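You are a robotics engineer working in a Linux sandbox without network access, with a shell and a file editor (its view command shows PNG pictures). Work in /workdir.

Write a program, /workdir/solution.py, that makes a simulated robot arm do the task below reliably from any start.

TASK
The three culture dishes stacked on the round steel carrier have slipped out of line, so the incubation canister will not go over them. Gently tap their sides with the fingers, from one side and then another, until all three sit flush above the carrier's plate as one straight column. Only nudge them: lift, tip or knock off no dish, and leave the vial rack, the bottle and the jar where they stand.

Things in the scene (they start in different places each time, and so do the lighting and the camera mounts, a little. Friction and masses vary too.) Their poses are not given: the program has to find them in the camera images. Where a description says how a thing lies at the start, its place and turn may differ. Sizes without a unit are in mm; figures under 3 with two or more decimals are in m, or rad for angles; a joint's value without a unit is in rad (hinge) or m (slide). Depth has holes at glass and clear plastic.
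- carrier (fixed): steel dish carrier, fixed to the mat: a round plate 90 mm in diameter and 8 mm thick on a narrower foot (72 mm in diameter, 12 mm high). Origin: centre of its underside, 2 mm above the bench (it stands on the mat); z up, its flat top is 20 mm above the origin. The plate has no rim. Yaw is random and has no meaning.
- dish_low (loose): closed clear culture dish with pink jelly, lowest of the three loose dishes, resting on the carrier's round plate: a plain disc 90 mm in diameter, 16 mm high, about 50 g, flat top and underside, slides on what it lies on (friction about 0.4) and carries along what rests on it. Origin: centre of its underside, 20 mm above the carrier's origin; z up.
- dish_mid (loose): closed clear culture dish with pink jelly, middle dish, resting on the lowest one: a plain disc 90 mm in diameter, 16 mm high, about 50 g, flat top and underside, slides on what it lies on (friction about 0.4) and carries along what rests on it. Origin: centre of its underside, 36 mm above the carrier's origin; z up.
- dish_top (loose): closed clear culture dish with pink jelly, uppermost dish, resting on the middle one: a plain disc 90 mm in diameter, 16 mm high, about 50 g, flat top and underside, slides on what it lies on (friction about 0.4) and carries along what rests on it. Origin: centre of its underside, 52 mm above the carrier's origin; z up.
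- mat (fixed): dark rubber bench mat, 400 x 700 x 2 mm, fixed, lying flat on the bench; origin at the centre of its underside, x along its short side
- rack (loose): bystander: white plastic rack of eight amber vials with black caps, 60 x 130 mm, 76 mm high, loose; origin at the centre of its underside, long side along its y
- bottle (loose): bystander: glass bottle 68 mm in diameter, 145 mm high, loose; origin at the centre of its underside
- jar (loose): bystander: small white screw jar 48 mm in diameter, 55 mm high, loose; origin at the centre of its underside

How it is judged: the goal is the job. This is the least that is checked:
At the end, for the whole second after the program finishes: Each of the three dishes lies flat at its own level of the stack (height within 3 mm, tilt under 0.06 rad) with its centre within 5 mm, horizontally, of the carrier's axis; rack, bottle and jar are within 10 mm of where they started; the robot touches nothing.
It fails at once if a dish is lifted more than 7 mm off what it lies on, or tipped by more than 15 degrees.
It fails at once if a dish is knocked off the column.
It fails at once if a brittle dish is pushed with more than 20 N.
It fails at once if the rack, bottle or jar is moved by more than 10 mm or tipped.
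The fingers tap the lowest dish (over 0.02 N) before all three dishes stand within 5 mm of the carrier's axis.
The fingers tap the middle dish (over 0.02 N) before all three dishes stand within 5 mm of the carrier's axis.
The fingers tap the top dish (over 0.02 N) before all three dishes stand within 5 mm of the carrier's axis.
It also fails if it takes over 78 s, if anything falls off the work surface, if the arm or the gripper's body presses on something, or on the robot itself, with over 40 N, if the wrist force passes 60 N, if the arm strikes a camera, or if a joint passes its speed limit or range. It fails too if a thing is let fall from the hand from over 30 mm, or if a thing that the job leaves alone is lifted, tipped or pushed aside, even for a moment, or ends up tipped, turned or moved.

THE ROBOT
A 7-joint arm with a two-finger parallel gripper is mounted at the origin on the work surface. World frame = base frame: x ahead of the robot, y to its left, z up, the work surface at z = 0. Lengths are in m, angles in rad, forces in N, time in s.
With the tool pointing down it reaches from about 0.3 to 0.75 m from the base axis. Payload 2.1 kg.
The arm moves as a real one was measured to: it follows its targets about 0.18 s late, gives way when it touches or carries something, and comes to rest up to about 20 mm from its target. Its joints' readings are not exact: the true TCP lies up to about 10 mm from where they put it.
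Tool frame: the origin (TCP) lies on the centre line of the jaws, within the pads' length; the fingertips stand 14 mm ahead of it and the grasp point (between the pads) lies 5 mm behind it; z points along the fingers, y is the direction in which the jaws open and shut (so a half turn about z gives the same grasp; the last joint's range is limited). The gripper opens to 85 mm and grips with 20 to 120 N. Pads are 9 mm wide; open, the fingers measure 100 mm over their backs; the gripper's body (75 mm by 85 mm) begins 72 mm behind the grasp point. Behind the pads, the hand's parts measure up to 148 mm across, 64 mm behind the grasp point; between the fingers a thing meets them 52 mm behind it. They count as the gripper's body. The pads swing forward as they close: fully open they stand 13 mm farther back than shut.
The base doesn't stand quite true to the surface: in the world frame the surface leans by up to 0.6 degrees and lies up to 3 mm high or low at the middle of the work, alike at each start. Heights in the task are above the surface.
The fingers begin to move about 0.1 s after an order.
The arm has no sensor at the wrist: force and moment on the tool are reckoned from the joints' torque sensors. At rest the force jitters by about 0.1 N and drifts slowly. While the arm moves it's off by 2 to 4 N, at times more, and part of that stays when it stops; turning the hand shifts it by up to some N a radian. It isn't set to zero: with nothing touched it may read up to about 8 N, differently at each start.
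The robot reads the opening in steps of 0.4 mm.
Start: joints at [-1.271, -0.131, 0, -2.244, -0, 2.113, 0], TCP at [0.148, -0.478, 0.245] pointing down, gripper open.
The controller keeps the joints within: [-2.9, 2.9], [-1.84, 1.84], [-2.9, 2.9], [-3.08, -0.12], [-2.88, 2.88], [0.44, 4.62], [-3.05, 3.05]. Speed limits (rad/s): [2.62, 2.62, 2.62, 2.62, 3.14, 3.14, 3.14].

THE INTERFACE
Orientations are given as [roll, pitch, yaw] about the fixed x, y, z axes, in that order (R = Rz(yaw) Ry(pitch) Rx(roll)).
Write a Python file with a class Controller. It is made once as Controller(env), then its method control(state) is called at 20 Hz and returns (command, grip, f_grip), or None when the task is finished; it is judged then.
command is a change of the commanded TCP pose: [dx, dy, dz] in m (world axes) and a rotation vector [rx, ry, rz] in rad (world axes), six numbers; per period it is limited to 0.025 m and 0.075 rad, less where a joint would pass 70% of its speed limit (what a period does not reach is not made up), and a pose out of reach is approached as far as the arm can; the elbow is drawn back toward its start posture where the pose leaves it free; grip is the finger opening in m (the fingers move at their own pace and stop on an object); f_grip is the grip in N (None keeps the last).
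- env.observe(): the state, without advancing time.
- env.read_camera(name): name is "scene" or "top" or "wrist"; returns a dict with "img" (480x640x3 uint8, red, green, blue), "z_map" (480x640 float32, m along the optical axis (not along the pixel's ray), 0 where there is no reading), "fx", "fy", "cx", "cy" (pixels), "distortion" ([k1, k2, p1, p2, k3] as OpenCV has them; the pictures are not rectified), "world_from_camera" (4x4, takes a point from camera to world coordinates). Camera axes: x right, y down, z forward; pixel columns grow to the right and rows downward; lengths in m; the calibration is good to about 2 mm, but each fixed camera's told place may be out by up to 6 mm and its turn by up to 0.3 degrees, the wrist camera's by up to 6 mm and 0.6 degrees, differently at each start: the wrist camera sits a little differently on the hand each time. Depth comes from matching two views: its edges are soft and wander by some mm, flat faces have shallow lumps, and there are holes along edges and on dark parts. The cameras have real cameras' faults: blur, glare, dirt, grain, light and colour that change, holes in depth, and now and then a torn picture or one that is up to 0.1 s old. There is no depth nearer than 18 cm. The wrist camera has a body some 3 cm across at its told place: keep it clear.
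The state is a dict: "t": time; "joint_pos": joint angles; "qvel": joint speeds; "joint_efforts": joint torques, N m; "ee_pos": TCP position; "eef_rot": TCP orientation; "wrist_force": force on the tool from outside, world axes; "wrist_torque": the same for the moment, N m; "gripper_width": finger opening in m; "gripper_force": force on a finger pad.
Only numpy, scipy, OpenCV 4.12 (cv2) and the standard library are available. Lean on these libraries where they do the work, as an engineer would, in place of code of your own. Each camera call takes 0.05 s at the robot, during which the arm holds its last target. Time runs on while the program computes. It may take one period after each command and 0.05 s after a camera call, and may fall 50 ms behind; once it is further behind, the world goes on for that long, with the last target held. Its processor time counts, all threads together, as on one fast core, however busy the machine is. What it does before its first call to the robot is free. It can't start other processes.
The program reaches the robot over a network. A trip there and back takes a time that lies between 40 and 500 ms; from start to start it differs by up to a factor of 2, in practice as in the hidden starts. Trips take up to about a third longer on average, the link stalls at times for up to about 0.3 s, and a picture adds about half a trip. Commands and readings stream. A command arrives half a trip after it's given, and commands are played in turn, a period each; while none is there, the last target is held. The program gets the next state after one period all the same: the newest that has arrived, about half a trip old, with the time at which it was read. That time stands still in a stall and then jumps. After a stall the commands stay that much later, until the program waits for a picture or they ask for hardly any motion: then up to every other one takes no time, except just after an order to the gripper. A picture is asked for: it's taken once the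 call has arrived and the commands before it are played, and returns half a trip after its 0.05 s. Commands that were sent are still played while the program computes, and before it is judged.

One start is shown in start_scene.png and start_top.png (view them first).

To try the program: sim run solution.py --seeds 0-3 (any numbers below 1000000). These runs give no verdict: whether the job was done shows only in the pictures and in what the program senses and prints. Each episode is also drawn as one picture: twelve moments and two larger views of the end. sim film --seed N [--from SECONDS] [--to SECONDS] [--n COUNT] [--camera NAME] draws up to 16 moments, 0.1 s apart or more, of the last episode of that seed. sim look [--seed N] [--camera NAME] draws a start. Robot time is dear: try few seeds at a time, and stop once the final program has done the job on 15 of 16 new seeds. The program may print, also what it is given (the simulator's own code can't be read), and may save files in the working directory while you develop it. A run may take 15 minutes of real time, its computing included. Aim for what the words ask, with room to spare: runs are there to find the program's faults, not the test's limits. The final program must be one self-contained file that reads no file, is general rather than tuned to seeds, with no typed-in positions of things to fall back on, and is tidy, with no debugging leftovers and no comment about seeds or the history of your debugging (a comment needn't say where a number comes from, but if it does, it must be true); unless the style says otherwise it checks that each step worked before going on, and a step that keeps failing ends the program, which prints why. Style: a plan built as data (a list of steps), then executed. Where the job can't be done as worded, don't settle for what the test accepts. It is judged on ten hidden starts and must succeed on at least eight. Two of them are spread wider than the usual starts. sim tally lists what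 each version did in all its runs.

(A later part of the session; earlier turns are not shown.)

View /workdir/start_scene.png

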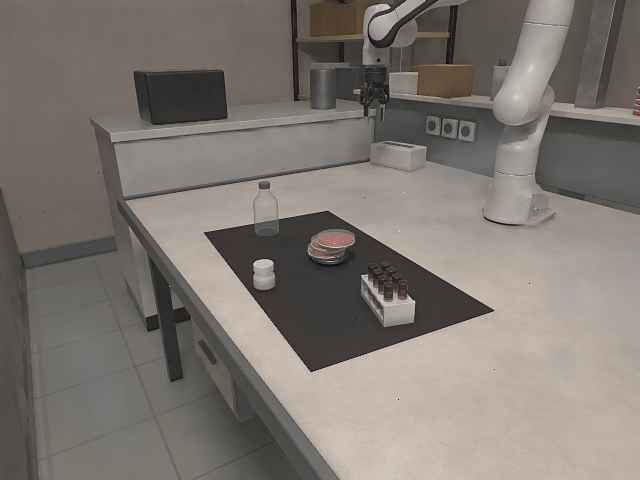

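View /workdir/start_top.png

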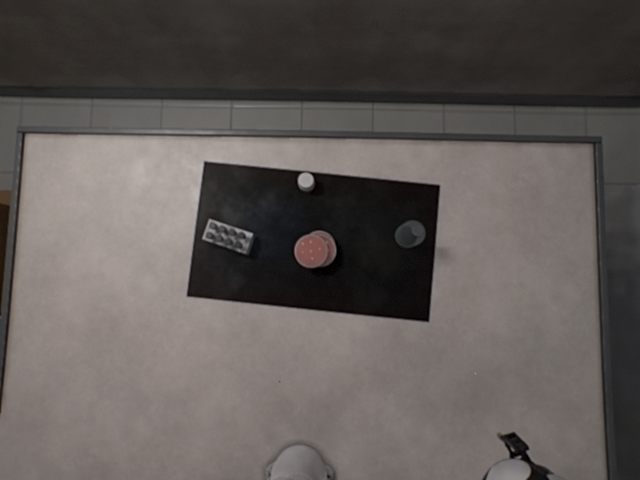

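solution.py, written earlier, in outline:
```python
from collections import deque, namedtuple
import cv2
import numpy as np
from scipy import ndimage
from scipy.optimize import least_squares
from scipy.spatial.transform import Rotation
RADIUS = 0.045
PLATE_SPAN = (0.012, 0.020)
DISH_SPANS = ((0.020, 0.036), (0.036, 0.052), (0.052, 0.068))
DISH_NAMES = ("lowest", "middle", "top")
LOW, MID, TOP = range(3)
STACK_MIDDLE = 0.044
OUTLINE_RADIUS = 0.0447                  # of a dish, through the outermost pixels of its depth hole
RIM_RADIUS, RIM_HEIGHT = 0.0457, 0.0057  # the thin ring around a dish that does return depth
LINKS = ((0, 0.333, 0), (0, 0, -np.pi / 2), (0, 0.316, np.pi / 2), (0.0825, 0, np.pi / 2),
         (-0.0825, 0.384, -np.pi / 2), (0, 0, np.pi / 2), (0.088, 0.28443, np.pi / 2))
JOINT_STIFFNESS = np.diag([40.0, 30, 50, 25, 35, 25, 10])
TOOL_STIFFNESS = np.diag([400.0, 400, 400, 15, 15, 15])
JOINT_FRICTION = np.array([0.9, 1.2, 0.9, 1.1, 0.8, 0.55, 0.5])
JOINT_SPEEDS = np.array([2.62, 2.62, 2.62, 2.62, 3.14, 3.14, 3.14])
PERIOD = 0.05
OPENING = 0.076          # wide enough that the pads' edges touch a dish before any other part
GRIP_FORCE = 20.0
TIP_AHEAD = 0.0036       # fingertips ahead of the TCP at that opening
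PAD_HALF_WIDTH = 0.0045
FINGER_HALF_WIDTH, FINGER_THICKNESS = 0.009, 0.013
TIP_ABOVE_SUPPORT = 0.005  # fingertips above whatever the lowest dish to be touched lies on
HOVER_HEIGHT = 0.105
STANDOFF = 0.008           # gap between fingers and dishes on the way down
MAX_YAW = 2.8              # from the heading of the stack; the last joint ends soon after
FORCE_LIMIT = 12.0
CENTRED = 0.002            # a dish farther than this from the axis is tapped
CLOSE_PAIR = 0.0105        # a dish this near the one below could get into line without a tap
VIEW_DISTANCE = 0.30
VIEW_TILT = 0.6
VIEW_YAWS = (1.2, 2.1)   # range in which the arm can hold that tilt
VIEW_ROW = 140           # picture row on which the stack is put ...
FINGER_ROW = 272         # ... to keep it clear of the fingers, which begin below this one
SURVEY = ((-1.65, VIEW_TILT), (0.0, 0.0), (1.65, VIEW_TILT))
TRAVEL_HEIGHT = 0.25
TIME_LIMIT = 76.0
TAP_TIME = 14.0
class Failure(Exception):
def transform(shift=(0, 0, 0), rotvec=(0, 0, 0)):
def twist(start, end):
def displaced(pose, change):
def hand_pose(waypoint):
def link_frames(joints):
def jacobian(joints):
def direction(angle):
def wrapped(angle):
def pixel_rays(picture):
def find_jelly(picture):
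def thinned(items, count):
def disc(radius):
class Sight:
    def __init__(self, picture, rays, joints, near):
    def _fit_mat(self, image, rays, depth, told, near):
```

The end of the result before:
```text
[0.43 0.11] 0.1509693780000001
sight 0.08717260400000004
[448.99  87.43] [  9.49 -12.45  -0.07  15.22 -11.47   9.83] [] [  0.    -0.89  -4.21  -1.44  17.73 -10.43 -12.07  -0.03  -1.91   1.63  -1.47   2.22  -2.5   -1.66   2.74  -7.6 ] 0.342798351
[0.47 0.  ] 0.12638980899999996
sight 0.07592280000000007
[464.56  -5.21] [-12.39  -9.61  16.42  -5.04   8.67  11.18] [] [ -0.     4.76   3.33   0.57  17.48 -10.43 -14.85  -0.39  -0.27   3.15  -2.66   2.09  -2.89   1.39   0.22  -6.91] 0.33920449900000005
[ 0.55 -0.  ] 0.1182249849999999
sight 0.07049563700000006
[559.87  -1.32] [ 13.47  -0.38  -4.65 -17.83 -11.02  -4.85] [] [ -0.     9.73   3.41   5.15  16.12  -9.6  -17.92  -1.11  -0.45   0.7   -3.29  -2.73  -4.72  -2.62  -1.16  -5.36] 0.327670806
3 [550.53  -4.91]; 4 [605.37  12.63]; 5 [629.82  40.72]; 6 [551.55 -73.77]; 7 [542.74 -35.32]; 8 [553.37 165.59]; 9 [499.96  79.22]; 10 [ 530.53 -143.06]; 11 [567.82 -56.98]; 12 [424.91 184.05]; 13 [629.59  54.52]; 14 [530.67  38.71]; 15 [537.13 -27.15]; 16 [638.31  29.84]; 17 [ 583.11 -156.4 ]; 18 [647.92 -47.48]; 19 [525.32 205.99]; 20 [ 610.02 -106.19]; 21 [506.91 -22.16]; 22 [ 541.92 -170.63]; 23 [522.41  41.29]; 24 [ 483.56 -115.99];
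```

```bash
cd /workdir; python3 dev/mk.py; time sim run dev/dbg.py --seeds 1
```

```text
seed 1: ran (45.63 s, 0.32 s of it while the program computed)
  peaks (forces smoothed over 0.04 s; joint_speed as a share of its limit): {'wrist_N': 2.17, 'joint_speed': 0.69}
  printed:
    measure the stack, try 1 of 2: the arm does not come to rest where it is sent
    measure the stack, try 2 of 2: the arm does not come to rest where it is sent
    Stopped: could not measure the stack.
    /workdir/dev/data/r_428_114.pkl
seed 1 drawn, picture: /workdir/pics/film_6_1.png
1 run

real	0m46.557s
user	0m0.031s
sys	0m0.008s
```

```bash
cd /workdir; cat > dev/lg.py <<'E'
import sys,pickle;sys.path.insert(0,'.')
from solution import *
np.set_printoptions(precision=1,suppress=True,linewidth=220)
pics,log,pl=pickle.load(open(sys.argv[1],'rb'));a,b,k=float(sys.argv[2]),float(sys.argv[3]),int(sys.argv[4])
for st,w,tcp,sent,lean,trim in log[::k]:
    if a<=st['t']<=b: print('%.2f'%st['t'],w[:3]*1e3,'%.2f %.2f'%tuple(w[3:]),'e',twist(tcp,hand_pose(w))*1e3,'lean',lean*1e3,'trim',trim*1e3,'qv',(st['qvel']*1e3).round().astype(int))
E
python3 dev/lg.py dev/data/r_428_114.pkl 2 14 2
```

```text
2.04 [403.  -35.4 248.8] -1.37 0.49 e [  63.7  116.2    3.2 -128.8  -35.3  -38.2] lean [ -0.4   5.7   2.6  -6.3  -5.8 -15.9] trim [ 0.6  1.   0.  -2.3 -0.7 -0.2] qv [ 455 -213  880   13   92   -5 1167]
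2.14 [422.6  -1.5 249.2] -1.38 0.53 e [  69.8  119.6    5.7 -121.1  -30.   -37.3] lean [  1.4   5.5   1.1   4.2   0.9 -12.6] trim [ 0.6  1.   0.  -2.3 -0.7 -0.2] qv [ 323  -52  884  157    2    2 1175]
2.23 [440.4  31.8 248.4] -1.38 0.56 e [  73.8  124.9    5.5 -117.4  -19.9  -36. ] lean [  2.7   4.   -0.5  10.7   5.8 -17.8] trim [ 0.6  1.   0.  -2.3 -0.7 -0.2] qv [ 160    2  917  344    3 -115 1127]
2.34 [450.8  62.2 243. ] -1.39 0.58 e [ 67.4 120.9  -2.8 -99.5  -6.5 -29.9] lean [  2.9   1.8  -0.4   6.   13.  -14. ] trim [ 0.6  1.   0.  -2.3 -0.7 -0.2] qv [ -19  134  938  626 -124 -299 1102]
2.44 [453.7  89.9 233. ] -1.39 0.60 e [ 53.3 114.5 -16.3 -71.7   2.1 -27.7] lean [ 2.8  0.9 -0.1  1.7 17.7 -8.1] trim [ 0.6  1.   0.  -2.3 -0.7 -0.2] qv [-219  336 1014  813 -329 -327 1123]
2.53 [449.1 114.7 218.3] -1.39 0.60 e [ 32.1 108.5 -31.2 -37.8   6.5 -23.7] lean [  2.6   2.2  -0.8   9.7  11.2 -17.1] trim [ 0.6  1.   0.  -2.3 -0.7 -0.2] qv [-515  472 1143  919 -404 -343 1119]
2.64 [443.1 137.2 203.6] -1.39 0.60 e [  8.3  97.5 -41.   -4.2   5.  -15.7] lean [  2.2   2.6  -1.   13.7   9.1 -19.9] trim [ 0.6  1.   0.  -2.3 -0.7 -0.2] qv [-675  490 1153  843 -376 -322  886]
2.74 [439.  152.7 193.4] -1.39 0.60 e [ -7.3  85.3 -42.4  11.3  -1.2 -12.9] lean [  1.8   2.6  -0.8  15.5   9.3 -19.6] trim [ 0.6  1.   0.  -2.3 -0.7 -0.2] qv [-580  396 1011  632 -189 -228  719]
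2.84 [436.7 161.3 187.7] -1.39 0.60 e [-13.8  67.2 -35.8   6.5  -2.7  -6.3] lean [  0.9   2.6   0.5   2.5  -2.5 -25. ] trim [ 0.6  1.   0.  -2.3 -0.7 -0.2] qv [-353  265  823  364    0 -106  637]
2.93 [436.3 163.  186.6] -1.39 0.60 e [-12.5  46.2 -24.4   0.9  -1.8  -3. ] lean [  0.4   2.5   1.2  -8.  -11.6 -29. ] trim [ 0.6  1.   0.  -2.3 -0.7 -0.2] qv [-203  159  705  204    1  -45  572]
3.04 [436.3 163.  186.6] -1.39 0.60 e [ -7.1  23.6 -10.9   2.4   0.   -5.2] lean [  0.3   2.4   1.2 -11.  -13.8 -29.3] trim [ 0.6  1.   0.  -2.3 -0.7 -0.2] qv [-120   37  551  120   -1  -24  422]
3.13 [436.3 163.  186.6] -1.39 0.60 e [-2.5  9.8 -2.7  7.8  3.7 -6.7] lean [  0.5   2.5   0.7   1.3  -1.2 -23.3] trim [ 0.6  1.   0.  -2.3 -0.7 -0.2] qv [-58   0 378  84   1 -38 373]
3.24 [436.3 163.  186.6] -1.39 0.60 e [ 1.9 -0.5  2.7 11.7  9.4 -3.2] lean [  1.1   1.3   2.   15.8  16.7 -10.7] trim [ 0.6  1.   0.  -2.3 -0.7 -0.2] qv [  0  -1 158  41   3 -33 201]
3.34 [436.3 163.  186.6] -1.39 0.60 e [ 3.4 -3.8  4.1 12.6 12.3 -0.3] lean [ 1.9 -0.4  3.8 13.9 25.6  3.7] trim [ 1.   0.5  0.5 -0.5  1.  -0.3] qv [ -7   1  23  15  -3 -15  53]
3.43 [436.3 163.  186.6] -1.39 0.60 e [ 2.9 -3.5  3.8 12.3 13.3  2.1] lean [ 2.1 -0.9  4.3 12.7 28.2  8.4] trim [ 1.4  0.1  0.9  1.2  2.8 -0.2] qv [-51   1  -2  19   3  -3   1]
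3.52 [436.3 163.  186.6] -1.39 0.60 e [ 1.4 -1.6  3.4 11.1 14.2  7.2] lean [ 1.2 -0.4  4.7 11.1 27.1 12.1] trim [ 1.7 -0.2  1.3  2.8  4.8  0.7] qv [-68  26  -3  16  -2   2  -1]
3.64 [436.3 163.  186.6] -1.39 0.60 e [-0.1  0.3  2.9  6.   9.2  8.1] lean [-0.1  0.5  5.   9.4 24.9 15.7] trim [ 1.7 -0.2  1.8  4.1  6.7  2.2] qv [ -33   66  -27   11   -4    0 -101]
3.74 [436.3 163.  186.6] -1.39 0.60 e [-1.1  1.4  2.   1.3  3.1  4.4] lean [-0.7  0.7  4.7  9.9 22.9 14.5] trim [ 1.6 -0.   2.1  4.4  7.3  2.9] qv [-12  80 -33  10 -41  -9 -62]
3.83 [436.3 163.  186.6] -1.39 0.60 e [-1.7  1.9  1.1 -2.3 -1.   1.6] lean [-1.7  0.4  3.6 -3.4  1.5 -0.1] trim [1.3 0.2 2.3 4.2 7.3 3.2] qv [  0  76 -26   8 -50  -4 -30]
3.94 [436.3 163.  186.6] -1.39 0.60 e [-2.2  2.   0.4 -4.9 -3.9 -1.7] lean [ -2.9  -0.1   1.9 -11.3 -14.2 -12.1] trim [1.  0.6 2.4 3.5 6.7 3.1] qv [  2  56 -15   8 -43   1  -6]
4.04 [436.3 163.  186.6] -1.39 0.60 e [-2.2  1.7  0.1 -6.6 -5.3 -3.7] lean [ -3.4   0.2   0.5 -14.6 -18.2 -15.3] trim [0.7 0.8 2.4 2.6 6.  2.6] qv [ 22  36 -18   0 -18  -4  -1]
4.14 [436.3 163.  186.6] -1.39 0.60 e [-1.9  0.8 -0.2 -7.2 -5.5 -6. ] lean [ -3.7   1.   -0.8 -18.2 -18.4 -14.5] trim [0.4 1.  2.4 1.5 5.1 1.8] qv [36 -2  0  1 -4 -1 -2]
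4.24 [436.3 163.  186.6] -1.39 0.60 e [-1.  -1.  -0.2 -6.9 -3.5 -6.8] lean [ -3.3   0.8  -1.2 -20.2 -17.1 -12.7] trim [0.2 0.9 2.4 0.5 4.5 0.7] qv [ 55   2   4   1  -8 -13  95]
4.34 [436.3 163.  186.6] -1.39 0.60 e [-0.  -2.8 -0.4 -5.8  1.1 -4.2] lean [ -1.1  -1.1  -1.3 -22.2  -9.9  -6.7] trim [ 0.1  0.6  2.3 -0.5  4.5 -0. ] qv [ 48  -1   2   2 -24 -19  91]
4.43 [436.3 163.  186.6] -1.39 0.60 e [ 0.8 -3.9 -0.3 -3.7  4.  -2.8] lean [  0.1  -1.9  -1.5 -13.8   4.2   5.8] trim [ 0.2  0.2  2.3 -1.   5.  -0.4] qv [ 13  -2  30  -1 -26 -10  69]
4.54 [436.3 163.  186.6] -1.39 0.60 e [ 1.5 -4.6  0.3 -0.2  5.3 -2.7] lean [ 1.  -3.2 -0.5  6.  18.6 13.2] trim [ 0.4 -0.3  2.3 -1.2  5.8 -0.9] qv [ -3   1  29   0 -39 -10  33]
4.64 [436.3 163.  186.6] -1.39 0.60 e [ 1.7 -4.3  0.3  4.5  4.7 -5.9] lean [ 1.4 -3.3 -0.6 15.3 19.5 11.6] trim [ 0.7 -0.8  2.4 -0.7  6.5 -1.6] qv [ -1  -3  10  -1 -57  -3  -1]
4.74 [436.3 163.  186.6] -1.39 0.60 e [ 1.  -3.1 -0.1  9.   4.9 -7.7] lean [ 1.2 -2.6 -1.2 23.2 16.4  2.3] trim [ 0.9 -1.2  2.4  0.5  7.2 -2.7] qv [-25  -1  -2   3 -36   6  -2]
4.84 [436.3 163.  186.6] -1.39 0.60 e [ 0.2 -1.  -0.3 10.2  4.7 -4.7] lean [ 1.  -2.2 -1.4 26.  14.8 -1.7] trim [ 0.9 -1.5  2.3  2.   7.9 -3.6] qv [-52  22   0  -2 -11   0 -12]
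4.94 [436.3 163.  186.6] -1.39 0.60 e [-0.5  1.  -0.3  7.   2.5 -0.4] lean [-0.7 -0.8 -0.9 24.  10.5  0. ] trim [ 0.9 -1.4  2.3  3.2  8.4 -3.8] qv [-41  56 -20   1   6   0   2]
5.02 [436.3 163.  186.6] -1.39 0.60 e [-0.9  2.1 -0.3  2.4  0.9  3.6] lean [-1.5  0.  -1.  19.6  8.1  2.7] trim [ 0.8 -1.2  2.2  3.6  8.6 -3.5] qv [-24  68 -26   2  -2  -1   1]
5.14 [436.3 163.  186.6] -1.39 0.60 e [-1.3  2.9 -0.3 -6.  -2.3  8.4] lean [ -1.7   0.4  -1.5 -13.  -10.5   4.5] trim [ 0.6 -0.6  2.2  2.8  8.3 -2.1] qv [ -4  71 -25  -1   1   2  -2]
5.24 [436.3 163.  186.6] -1.39 0.60 e [ -1.2   2.8  -0.3 -11.3  -4.4   9.9] lean [ -1.6   0.4  -1.5 -23.1 -15.5   6.2] trim [ 0.4 -0.2  2.1  1.3  7.7 -0.7] qv [ 1 44 -5  3  1  2 -1]
5.33 [436.3 163.  186.6] -1.39 0.60 e [ -1.    2.4  -0.1 -13.5  -5.6   9.7] lean [ -1.6   0.4  -1.5 -25.8 -16.9   6.4] trim [ 0.2  0.1  2.1 -0.5  6.9  0.7] qv [ 7  6 -1  0 -1 -1  2]
5.42 [436.3 163.  186.6] -1.39 0.60 e [-0.8  1.8 -0.3 -9.9 -5.7  4.5] lean [ -1.7   0.5  -1.5 -26.1 -17.8   5.4] trim [ 0.1  0.4  2.1 -2.   6.2  1.5] qv [ 28  -2  36  -4 -71   3  -1]
5.53 [436.3 163.  186.6] -1.39 0.60 e [-0.  -0.1  0.1 -2.8 -6.4 -5.8] lean [ -2.    0.8  -1.5 -18.2 -21.6  -6.3] trim [ 0.1  0.5  2.1 -2.7  5.2  1. ] qv [ 28   1  62  -1 -66   0  38]
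5.64 [436.3 163.  186.6] -1.39 0.60 e [  1.1  -2.6   0.9   3.5  -5.5 -13.2] lean [ -0.4  -0.9  -0.9  -5.4 -19.9 -18.7] trim [ 0.2  0.1  2.2 -2.3  4.2 -1.1] qv [ 21   0  44   0 -42   3  41]
5.74 [436.3 163.  186.6] -1.39 0.60 e [  1.8  -3.8   1.3   6.3  -4.4 -15.7] lean [  0.4  -1.4  -1.   15.   -2.1 -15.7] trim [ 0.5 -0.3  2.4 -1.5  3.5 -3.4] qv [  9   1  17  -2 -13   3  42]
5.84 [436.3 163.  186.6] -1.39 0.60 e [  2.   -4.2   1.5   6.   -1.3 -11.8] lean [ 0.8 -1.7 -0.9 21.7  8.6 -8.7] trim [ 0.8 -0.8  2.6 -0.5  3.2 -5.3] qv [-2  1  1  0 -2 -6 77]
5.94 [436.3 163.  186.6] -1.39 0.60 e [ 1.9 -4.   1.3  5.1  3.  -5.3] lean [ 1.4 -2.5 -0.3 19.4 17.2  4.2] trim [ 1.1 -1.2  2.8  0.3  3.5 -6.3] qv [  2   1 -20  -1  -2  -1  29]
6.03 [436.3 163.  186.6] -1.39 0.60 e [ 1.  -2.6  0.5  4.1  4.7 -1.5] lean [ 1.6 -2.8  0.  18.3 20.   8.8] trim [ 1.2 -1.6  2.9  0.9  4.1 -6.7] qv [-17   3 -48   1  -3   0  -1]
6.13 [436.3 163.  186.6] -1.39 0.60 e [-0.4  0.2 -0.6  2.6  6.6  5.3] lean [ 1.4 -1.9 -0.8 14.7 21.4 11.9] trim [ 1.2 -1.7  2.8  1.3  5.  -6.2] qv [-34  14 -38  -2   1  -1   7]
6.24 [436.3 163.  186.6] -1.39 0.60 e [-1.3  2.3 -1.  -0.9  6.  11.2] lean [-0.5  0.1 -1.2  7.4 20.1 20.8] trim [ 1.  -1.4  2.7  1.3  6.  -4.5] qv [-33  43 -14  -3   1   3 -17]
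6.34 [436.3 163.  186.6] -1.39 0.60 e [-1.5  3.  -0.8 -4.7  2.6 12. ] lean [ -1.1   0.5  -0.8 -10.6   4.3  17.2] trim [ 0.8 -1.   2.6  0.8  6.6 -2.7] qv [-12  46  -7   3  -2  -1 -25]
6.44 [436.3 163.  186.6] -1.39 0.60 e [-1.4  3.  -0.6 -7.5 -0.5 10.8] lean [ -1.4   0.6  -0.7 -22.2  -8.3  11.3] trim [ 0.6 -0.5  2.5 -0.3  6.6 -1. ] qv [  2  27   3   2  -9   2 -28]
6.52 [436.3 163.  186.6] -1.39 0.60 e [-1.4  3.  -0.6 -7.1 -2.2  8.1] lean [ -1.6   0.8  -0.8 -24.8 -13.8   6.4] trim [ 0.5 -0.2  2.4 -1.1  6.4 -0.1] qv [  1   1   6   1 -22  -4 -29]
6.61 [436.3 163.  186.6] -1.39 0.60 e [-1.3  2.7 -0.5 -4.1 -3.   4. ] lean [ -2.    1.3  -1.1 -22.4 -17.7  -1.1] trim [ 0.3  0.2  2.3 -1.8  6.   0.6] qv [  9   3  34   0 -41   2   0]
6.74 [436.3 163.  186.6] -1.39 0.60 e [-0.2  0.4  0.2  1.6 -4.7 -6.6] lean [ -2.2   1.1  -0.3 -12.7 -22.2 -13.6] trim [ 0.2  0.5  2.3 -1.7  5.2 -0.1] qv [ 31  -1  39  -5 -22  -1  -1]
6.84 [436.3 163.  186.6] -1.39 0.60 e [  0.9  -2.    0.9   3.3  -5.9 -13. ] lean [ -0.9  -0.2   0.   -5.6 -21.  -21.2] trim [ 0.2  0.2  2.4 -1.3  4.3 -1.9] qv [25  0 28 -2  3  0 24]
6.94 [436.3 163.  186.6] -1.39 0.60 e [  1.6  -3.6   1.3   3.4  -4.4 -13.2] lean [  0.2  -1.2  -0.1   3.9 -11.  -19.8] trim [ 0.5 -0.2  2.6 -0.8  3.6 -3.9] qv [16 -3 13 -2 -4  3 69]
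7.03 [436.3 163.  186.6] -1.39 0.60 e [ 1.8 -4.   1.4  2.7 -0.7 -8.8] lean [ 0.9 -2.   0.1 14.4  8.4 -4.9] trim [ 0.7 -0.6  2.8 -0.4  3.4 -5.2] qv [ 2  0  1 -1  2 -2 86]
7.12 [436.3 163.  186.6] -1.39 0.60 e [ 1.7 -3.8  1.3  1.9  3.5 -2.3] lean [ 1.5 -2.8  0.6 14.5 19.5  9.1] trim [ 1.  -1.   3.  -0.1  3.7 -5.7] qv [  0   0 -12   2  -2  -1  51]
7.24 [436.3 163.  186.6] -1.39 0.60 e [ 1.1 -2.7  0.6  0.9  5.9  2. ] lean [ 1.8 -3.   0.9 14.1 22.8 13.5] trim [ 1.2 -1.5  3.1  0.1  4.7 -5.5] qv [ -4   0 -37   0   0  -1  -1]
7.34 [436.3 163.  186.6] -1.39 0.60 e [ 0.  -0.8 -0.3 -0.1  7.6  6.9] lean [ 1.6 -2.3 -0.1 10.6 24.7 16.8] trim [ 1.2 -1.7  3.1  0.1  5.8 -4.7] qv [-25   0 -35   1   1  -1   3]
7.42 [436.3 163.  186.6] -1.39 0.60 e [-0.8  1.  -0.8 -0.8  6.7  8.9] lean [ 0.8 -0.9 -0.8  7.  24.3 19.8] trim [ 1.1 -1.7  3.   0.1  6.7 -3.6] qv [-35  12 -19   3  -2   0 -66]
7.53 [436.3 163.  186.6] -1.39 0.60 e [-1.4  2.5 -1.  -2.1  2.4  7. ] lean [-1.1  0.7 -0.9 -4.9  6.7 11.9] trim [ 0.9 -1.3  2.9 -0.2  7.2 -2.5] qv [-20  25 -10   0   3  -3 -70]
7.64 [436.3 163.  186.6] -1.39 0.60 e [-1.7  3.2 -0.9 -3.8 -2.2  4.1] lean [ -2.    1.6  -1.1 -15.8 -12.7  -2.5] trim [ 0.7 -0.8  2.7 -0.8  7.  -1.6] qv [-11  16   1  -4  -5  -1 -43]
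7.74 [436.4 162.9 186.6] -1.38 0.60 e [-1.5  3.  -0.8 -1.  -3.8  9.6] lean [ -1.7   0.1  -1.3 -15.  -19.8  -2.4] trim [ 0.4 -0.4  2.6 -1.3  6.4 -1. ] qv [ 0 -1 10 -3  1  4  0]
8.09 [437.1 162.4 186.6] -1.34 0.58 e [ 2.2 -3.3  1.6 15.3 -0.1 43.8] lean [-0.6 -1.7 -1.3  5.7  5.5 20.1] trim [ 0.7 -0.8  2.9 -1.5  5.6 -1.4] qv [25 -1 15  2 -1  0 34]
8.20 [438.4 161.4 186.7] -1.27 0.56 e [  3.8  -5.1   1.8  41.1   7.7 116.6] lean [-0.3 -2.1 -1.3 10.8 11.9 25.7] trim [ 0.9 -1.3  3.1 -1.7  5.1 -1.8] qv [ 3  0  4 -4 -1 -4  3]
8.30 [440.2 160.  186.8] -1.16 0.52 e [  5.6  -6.2   1.7  78.8  21.6 221.3] lean [-0.3 -2.2 -1.3 12.1 13.5 27.1] trim [ 1.2 -1.8  3.4 -1.8  4.8 -2.3] qv [ 62   0 -62 -29 -58  -1  -1]
8.40 [442.1 158.4 186.9] -1.05 0.48 e [  6.   -5.   -1.  119.1  45.1 317.3] lean [-0.2 -2.2 -1.4 12.2 14.2 27.6] trim [ 1.2 -1.8  3.4 -1.8  4.8 -2.3] qv [ 341   24 -377 -190 -123  250 -310]
8.47 [444.1 156.9 187. ] -0.93 0.43 e [  5.1  -4.4  -4.4 147.7  72.4 393.4] lean [-0.1 -2.2 -1.5 11.7 14.6 28.2] trim [ 1.2 -1.8  3.4 -1.8  4.8 -2.3] qv [ 578  105 -635 -324 -164  450 -510]
8.60 [446.  155.4 187.1] -0.82 0.39 e [  1.8  -3.  -11.2 147.7  99.7 407.4] lean [ 0.1 -2.1 -1.9 10.3 14.9 29.4] trim [ 1.2 -1.8  3.4 -1.8  4.8 -2.3] qv [  980   242 -1084  -507  -152   682  -860]
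8.70 [448.  153.8 187.2] -0.71 0.35 e [  1.2  -3.1 -14.8 136.3 116.7 419. ] lean [ 0.3 -1.9 -2.4 10.1 14.1 28.6] trim [ 1.2 -1.8  3.4 -1.8  4.8 -2.3] qv [ 1073   281 -1227  -531   -47   705 -1096]
8.80 [449.9 152.3 187.3] -0.59 0.31 e [  2.1  -2.7 -15.2 120.5 124.5 423. ] lean [-0.3 -0.7 -3.2 18.  10.2 16.1] trim [ 1.2 -1.8  3.4 -1.8  4.8 -2.3] qv [  990   280 -1203  -475     1   654 -1259]
8.88 [451.8 150.7 187.4] -0.48 0.27 e [  3.1  -1.5 -14.  114.2 136.3 441. ] lean [-0.3 -0.4 -3.4 19.2  8.7 13.8] trim [ 1.2 -1.8  3.4 -1.8  4.8 -2.3] qv [  894   279 -1151  -400     1   572 -1342]
9.00 [453.8 149.2 187.5] -0.37 0.23 e [  3.6   1.3 -11.   99.6 137.7 420.3] lean [-0.2 -0.2 -3.6 18.9  7.5 14. ] trim [ 1.2 -1.8  3.4 -1.8  4.8 -2.3] qv [  798   278 -1078  -271   161   424 -1433]
9.08 [455.7 147.7 187.7] -0.25 0.19 e [  5.1   1.3  -8.3  85.7 147.2 444.3] lean [-0.1 -0.2 -3.6 18.5  6.2 14.7] trim [ 1.2 -1.8  3.4 -1.8  4.8 -2.3] qv [  748   261 -1025  -182   319   305 -1541]
9.20 [457.7 146.1 187.8] -0.14 0.14 e [  6.6   1.3  -5.4  60.8 142.5 431.2] lean [ 1.7  0.9 -2.3 19.9  9.4 14.9] trim [ 1.2 -1.8  3.4 -1.8  4.8 -2.3] qv [  663   239  -934   -47   368    92 -1629]
9.27 [459.6 144.6 187.9] -0.02 0.10 e [  8.3   0.8  -4.3  49.8 158.7 470.5] lean [ 2.   1.4 -0.4 17.2 20.9 13.2] trim [ 1.2 -1.8  3.4 -1.8  4.8 -2.3] qv [  612   222  -876    -3   363     9 -1643]
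9.40 [461.6 143.  188. ] 0.09 0.06 e [  9.6   2.6  -1.4  23.9 154.7 433.3] lean [ 2.3  1.5 -0.1 16.7 22.9 14. ] trim [ 1.2 -1.8  3.4 -1.8  4.8 -2.3] qv [  481   207  -723    34   293     4 -1593]
9.50 [463.1 141.8 188.1] 0.18 0.03 e [  9.4   3.6   0.4   5.6 157.7 413.5] lean [ 2.5  1.4 -0.2 16.7 22.8 15. ] trim [ 1.2 -1.8  3.4 -1.8  4.8 -2.3] qv [  364   252  -577   205   180  -266 -1421]
9.59 [464.1 141.1 188.1] 0.24 0.01 e [  9.7   4.3   0.6  -1.  138.4 370.2] lean [ 2.6  1.3 -0.3 17.2 22.4 16.1] trim [ 1.2 -1.8  3.4 -1.8  4.8 -2.3] qv [  294   299  -483   391    82  -538 -1344]
9.70 [464.5 140.7 188.1] 0.26 -0.00 e [  8.    5.   -1.1  -2.4  97.3 273.5] lean [ 3.   0.7 -0.4 13.1 21.2 20.7] trim [ 1.2 -1.8  3.4 -1.8  4.8 -2.3] qv [  220   331  -375   468    -2  -570 -1233]
9.80 [464.5 140.7 188.1] 0.26 -0.00 e [  5.1   5.3  -2.4  -4.   56.6 171.8] lean [ 3.4 -0.2 -0.6  4.8 19.3 26.9] trim [ 1.2 -1.8  3.4 -1.8  4.8 -2.3] qv [ 175  331 -287  423    0 -456 -997]
9.89 [464.5 140.7 188.1] 0.26 -0.00 e [ 2.4  4.8 -2.3 -8.4 27.2 99.2] lean [ 3.3  0.3 -0.8  0.5 17.8 26.2] trim [ 1.2 -1.8  3.4 -1.8  4.8 -2.3] qv [ 150  290 -215  327    2 -312 -716]
10.00 [464.5 140.7 188.1] 0.26 -0.00 e [ -0.2   3.4  -0.9 -14.4   4.1  43.4] lean [ 2.8  1.8 -0.9 -4.5 16.  23.5] trim [ 1.1 -1.5  3.3 -2.7  4.1 -1.8] qv [ 140  205 -152  190    2 -140 -372]
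10.09 [464.5 140.7 188.1] 0.26 -0.00 e [ -1.6   2.    0.6 -16.5  -5.   19.1] lean [ -1.1   1.6   0.6 -12.1   0.    8.1] trim [ 0.9 -1.2  3.3 -4.8  2.7 -1.1] qv [ 138  115 -120   86  -61  -36 -120]
10.20 [464.5 140.7 188.1] 0.26 -0.00 e [ -2.2   0.8   1.9 -13.7  -8.    6.3] lean [ -3.4   1.3   1.1 -15.9 -13.9  -1.7] trim [ 0.6 -1.   3.6 -7.1  1.3 -0.4] qv [138  43 -99  18 -78   1  -2]
10.30 [464.5 140.7 188.1] 0.26 -0.00 e [-1.8 -0.8  2.3 -9.7 -7.8 -3.3] lean [ -3.9   1.1   1.1 -16.6 -17.9  -4.8] trim [ 0.3 -1.1  3.9 -8.7  0.1 -0.6] qv [139   4 -80   4 -64   5   1]
10.39 [464.5 140.7 188.1] 0.26 -0.00 e [ -1.3  -2.6   2.2  -6.3  -6.8 -11.9] lean [ -3.4  -0.8   1.1 -15.9 -18.3 -10.6] trim [ 0.1 -1.4  4.2 -9.7 -0.9 -1.9] qv [133  -1 -69   1 -62   5  32]
10.50 [464.5 140.7 188.1] 0.26 -0.00 e [ -0.7  -4.4   2.   -1.2  -5.1 -13.3] lean [ -2.9  -2.5   1.2  -4.5 -15.6 -15. ] trim [ -0.1  -1.9   4.6 -10.1  -1.8  -4.1] qv [128  -8 -74  -1 -78   1 118]
10.60 [464.5 140.7 188.1] 0.26 -0.00 e [ -0.1  -5.6   1.5   3.3  -2.9 -11.2] lean [ -2.8  -3.2   1.3   7.5 -12.7  -5.1] trim [-0.1 -2.3  4.8 -9.8 -2.3 -5.9] qv [119 -27 -80 -16 -55   1 100]
10.70 [464.5 140.7 188.1] 0.26 -0.00 e [ 0.5 -5.3  0.8  6.  -0.9 -7. ] lean [ -2.6  -3.6   1.3  11.8 -11.7   1.9] trim [-0.1 -2.8  5.  -9.  -2.5 -7.1] qv [  95  -39 -103  -29  -17   -1   47]
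10.80 [464.5 140.7 188.1] 0.26 -0.00 e [ 0.4 -3.   0.2  5.6  0.1 -1.6] lean [ -2.6  -3.7   1.3  13.1 -11.4   3.7] trim [ 0.  -3.2  5.  -8.1 -2.5 -7.5] qv [  77  -34 -148  -25    4    2    1]
10.89 [464.5 140.7 188.1] 0.26 -0.00 e [-0.1  0.5 -0.4  4.5  0.7  5.9] lean [-1.6 -2.3 -0.4 14.7 -6.8  8.1] trim [ 0.  -3.3  5.  -7.4 -2.5 -7. ] qv [  74  -23 -161  -16   -1   -1    2]
10.99 [464.5 140.7 188.1] 0.26 -0.00 e [-0.8  3.7 -0.7  3.2  1.  13.1] lean [ 0.5  1.8 -2.5 12.3  0.5 11.2] trim [-0.1 -2.9  4.9 -6.9 -2.3 -5.3] qv [  81   -7 -138   -5   -1    0    1]
11.10 [464.5 140.7 188.1] 0.26 -0.00 e [-1.2  5.6 -0.8  1.9  0.7 17.3] lean [ 1.9  3.1 -2.8 11.   4.  12.1] trim [-0.3 -2.4  4.8 -6.5 -2.2 -2.6] qv [  86   -2 -108   -5    2   -2   -3]
11.18 [464.5 140.7 188.1] 0.26 -0.00 e [-1.2  5.8 -0.8  1.2  0.5 18. ] lean [ 2.6  3.5 -2.8  9.4  5.2 12.8] trim [-0.4 -2.   4.7 -6.4 -2.1 -0.5] qv [ 92   1 -91  -2   0  -4  -7]
11.29 [464.5 140.7 188.1] 0.26 -0.00 e [-0.8  4.3 -0.9  0.3  0.4 14.6] lean [ 3.   3.4 -2.8  5.7  4.9 14.4] trim [-0.6 -1.5  4.5 -6.3 -2.   2.2] qv [103  -1 -49  -3  -1   1   3]
11.40 [464.5 140.7 188.1] 0.26 -0.00 e [ 0.1  1.3 -1.  -0.2  0.4  8.3] lean [ 3.3  2.9 -2.8  1.6  4.2 16.1] trim [-0.6 -1.2  4.4 -6.3 -2.   3.8] qv [105   5 -49  -3   1   0  -2]
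11.50 [464.5 140.7 188.1] 0.26 -0.00 e [ 0.8 -1.  -0.9 -0.8  0.1  3.7] lean [ 4.3 -0.1 -2.9  0.1  4.3 13.7] trim [-0.5 -1.3  4.2 -6.4 -1.9  4.5] qv [ 87   6 -56  -1   0   0   1]
11.60 [464.5 140.7 188.1] 0.26 -0.00 e [ 1.2 -2.3 -0.7 -1.3 -0.5  1. ] lean [ 4.9 -1.7 -3.  -1.   4.2 11.5] trim [-0.3 -1.6  4.1 -6.6 -2.   4.7] qv [ 76  10 -60  -4  -2  -3   2]
11.68 [464.5 140.7 188.1] 0.26 -0.00 e [ 1.5 -2.9 -0.4 -1.8 -1.3 -0.2] lean [ 5.  -2.2 -2.9 -2.   3.9 10.5] trim [-0.1 -2.   4.  -6.8 -2.1  4.7] qv [ 70  12 -60  -3   3   3   0]
11.80 [464.5 140.7 188.1] 0.26 -0.00 e [ 1.6 -2.7 -0.  -2.4 -2.3  0.3] lean [ 4.8 -2.4 -2.7 -2.8  2.9  9.2] trim [ 0.1 -2.5  4.  -7.2 -2.5  4.7] qv [ 49   9 -79   1  -8   4   3]
11.89 [464.5 140.7 188.1] 0.26 -0.00 e [ 1.1 -0.9  0.3 -1.8 -2.8  2.6] lean [ 4.1 -1.9 -1.8 -4.   0.7  8. ] trim [ 0.3 -2.7  4.  -7.5 -2.9  5. ] qv [ 40   8 -87  -2 -21   1  -3]
12.00 [464.5 140.7 188.1] 0.26 -0.00 e [ 0.5  1.5  0.6 -0.6 -3.2  5.5] lean [ 2.1  1.  -0.2 -6.  -3.6  9.8] trim [ 0.4 -2.5  4.1 -7.6 -3.4  5.8] qv [ 38   8 -81   1 -24   3  -1]
12.10 [464.5 140.7 188.1] 0.26 -0.00 e [ 0.1  2.9  0.7  0.4 -3.2  6.6] lean [ 0.9  2.2  0.9 -3.7 -5.5  7.7] trim [ 0.4 -2.1  4.2 -7.6 -3.9  6.7] qv [ 49   3 -65  -1 -20  -2   0]
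12.19 [464.5 140.7 188.1] 0.26 -0.00 e [-0.   3.3  0.7  1.1 -2.8  5.8] lean [ 0.5  2.9  1.1  0.4 -5.   3.8] trim [ 0.4 -1.7  4.3 -7.5 -4.3  7.6] qv [ 60  -1 -51   1 -16   0   0]
12.31 [464.5 140.7 188.1] 0.26 -0.00 e [ 0.4  1.9  0.6  2.3 -2.4  0.8] lean [ 0.5  3.3  1.   4.3 -3.5 -0.5] trim [ 0.5 -1.3  4.4 -7.1 -4.7  8. ] qv [ 78   0 -27  -1  -7   2   0]
12.38 [464.5 140.7 188.1] 0.26 -0.00 e [ 1.  -0.1  0.6  2.2 -2.5 -3.6] lean [ 1.3  1.2  0.7  7.  -2.  -5.6] trim [ 0.6 -1.2  4.5 -6.9 -5.   7.7] qv [ 85  -2 -27   4  -1  -3  -1]
12.50 [464.5 140.7 188.1] 0.26 -0.00 e [ 1.8 -2.5  0.6  1.8 -2.5 -8.7] lean [ 2.1 -0.7  0.4  6.9 -1.5 -9.7] trim [ 0.9 -1.6  4.6 -6.5 -5.4  6.4] qv [ 71   2 -45   0  -2   0   1]
12.60 [464.5 140.7 188.1] 0.26 -0.00 e [ 1.9 -3.2  0.5  1.2 -2.5 -9.9] lean [  2.5  -1.3   0.1   4.3  -1.6 -10.6] trim [ 1.2 -2.   4.7 -6.3 -5.8  4.9] qv [ 50  -1 -53   0   1  -2   3]
12.69 [464.5 140.7 188.1] 0.26 -0.00 e [ 1.7 -2.5  0.5  0.7 -2.7 -8.3] lean [  2.7  -1.6  -0.1   1.1  -2.  -10.4] trim [ 1.4 -2.4  4.7 -6.2 -6.1  3.7] qv [ 33   1 -70   0   3   0  -2]
12.81 [464.3 139.8 188.1] 0.29 0.01 e [ 0.7 -0.6  0.4  1.8 -9.9 23.7] lean [ -1.9  -2.4   0.8   4.4 -11.8  11.7] trim [ 0.1  0.   0.  -0.  -0.4 -0. ] qv [ 14  -1 -78   0  -4   2  -1]
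12.90 [463.9 137.8 188.1] 0.35 0.02 e [ -0.4  -0.5   0.3   6.5 -26.3  88.6] lean [ -2.8  -1.8   1.1  11.4 -13.4  15.6] trim [ 0.1  0.3  0.1 -0.1 -0.8  0.3] qv [ 21  -5 -61   4  -2  -3   0]
12.99 [463.3 134.6 188. ] 0.44 0.05 e [ -1.5  -2.5   0.2  16.3 -51.4 185.6] lean [ -3.1  -1.4   1.1  16.5 -12.9  14.8] trim [ 0.1  0.7  0.1 -0.3 -1.2  1. ] qv [ 32   3 -52   0  -2  11   1]
13.10 [462.4 130.5 187.9] 0.56 0.09 e [ -4.9  -5.9  -0.6  29.1 -74.8 303.6] lean [ -3.2  -1.3   1.2  17.8 -12.8  14.6] trim [ 0.1  0.9  0.2 -0.4 -1.3  1.4] qv [  49   -4  -84  -10    0  134 -201]
13.20 [461.6 126.4 187.8] 0.68 0.12 e [ -9.2  -9.   -1.   43.6 -89.2 388.3] lean [ -3.3  -1.3   1.2  17.9 -12.8  14.6] trim [ 0.1  0.9  0.2 -0.4 -1.3  1.4] qv [  72  -45 -118 -108    4  241 -581]
13.28 [460.8 122.3 187.7] 0.80 0.15 e [ -11.9  -11.3   -0.8   63.1 -100.5  458.9] lean [ -3.3  -1.3   1.2  17.9 -12.8  14.9] trim [ 0.1  0.9  0.2 -0.4 -1.3  1.4] qv [  88 -103 -164 -203    0  322 -866]
13.40 [459.9 118.2 187.6] 0.92 0.19 e [-13.9 -11.1   0.1  75.9 -92.4 460.3] lean [ -3.3  -1.3   1.2  17.6 -13.1  15.3] trim [ 0.1  0.9  0.2 -0.4 -1.3  1.4] qv [  121  -194  -257  -325   231   399 -1366]
13.50 [459.1 114.1 187.6] 1.04 0.22 e [-13.9 -11.    0.4  85.3 -87.  468.6] lean [ -3.4  -1.3   1.2  17.3 -13.7  15.6] trim [ 0.1  0.9  0.2 -0.4 -1.3  1.4] qv [  147  -221  -325  -342   361   360 -1594]
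13.60 [458.3 110.  187.5] 1.16 0.26 e [-13.  -10.1   0.2  93.5 -78.8 471.8] lean [ -3.4  -1.3   1.2  16.9 -14.7  15.6] trim [ 0.1  0.9  0.2 -0.4 -1.3  1.4] qv [  178  -212  -392  -301   457   268 -1735]
13.69 [457.4 106.  187.4] 1.28 0.29 e [-11.9  -9.5  -0.2 103.2 -70.8 482.8] lean [ -3.5  -1.2   1.1  16.6 -15.8  15.4] trim [ 0.1  0.9  0.2 -0.4 -1.3  1.4] qv [  202  -177  -441  -234   521   157 -1821]
13.78 [456.6 101.9 187.3] 1.40 0.33 e [-10.7  -9.3  -0.5 114.8 -62.6 502.9] lean [ -4.3  -1.2   1.8  16.5 -10.2  15.6] trim [ 0.1  0.9  0.2 -0.4 -1.3  1.4] qv [  217  -131  -477  -166   550    46 -1866]
13.89 [455.8  97.8 187.2] 1.52 0.36 e [ -9.8  -7.6  -0.9 114.7 -42.4 483.8] lean [-2.3 -0.6  2.8 16.6 -1.6 16.8] trim [ 0.1  0.9  0.2 -0.4 -1.3  1.4] qv [  218   -53  -495   -74   559     2 -1884]
14.00 [454.9  93.7 187.1] 1.64 0.39 e [-10.5  -6.1  -0.7 115.5 -16.  477.5] lean [ 2.3  0.3 -0.6 13.4  9.2 17.9] trim [ 0.1  0.9  0.2 -0.4 -1.3  1.4] qv [  185    -8  -483     4   518  -180 -1848]
```

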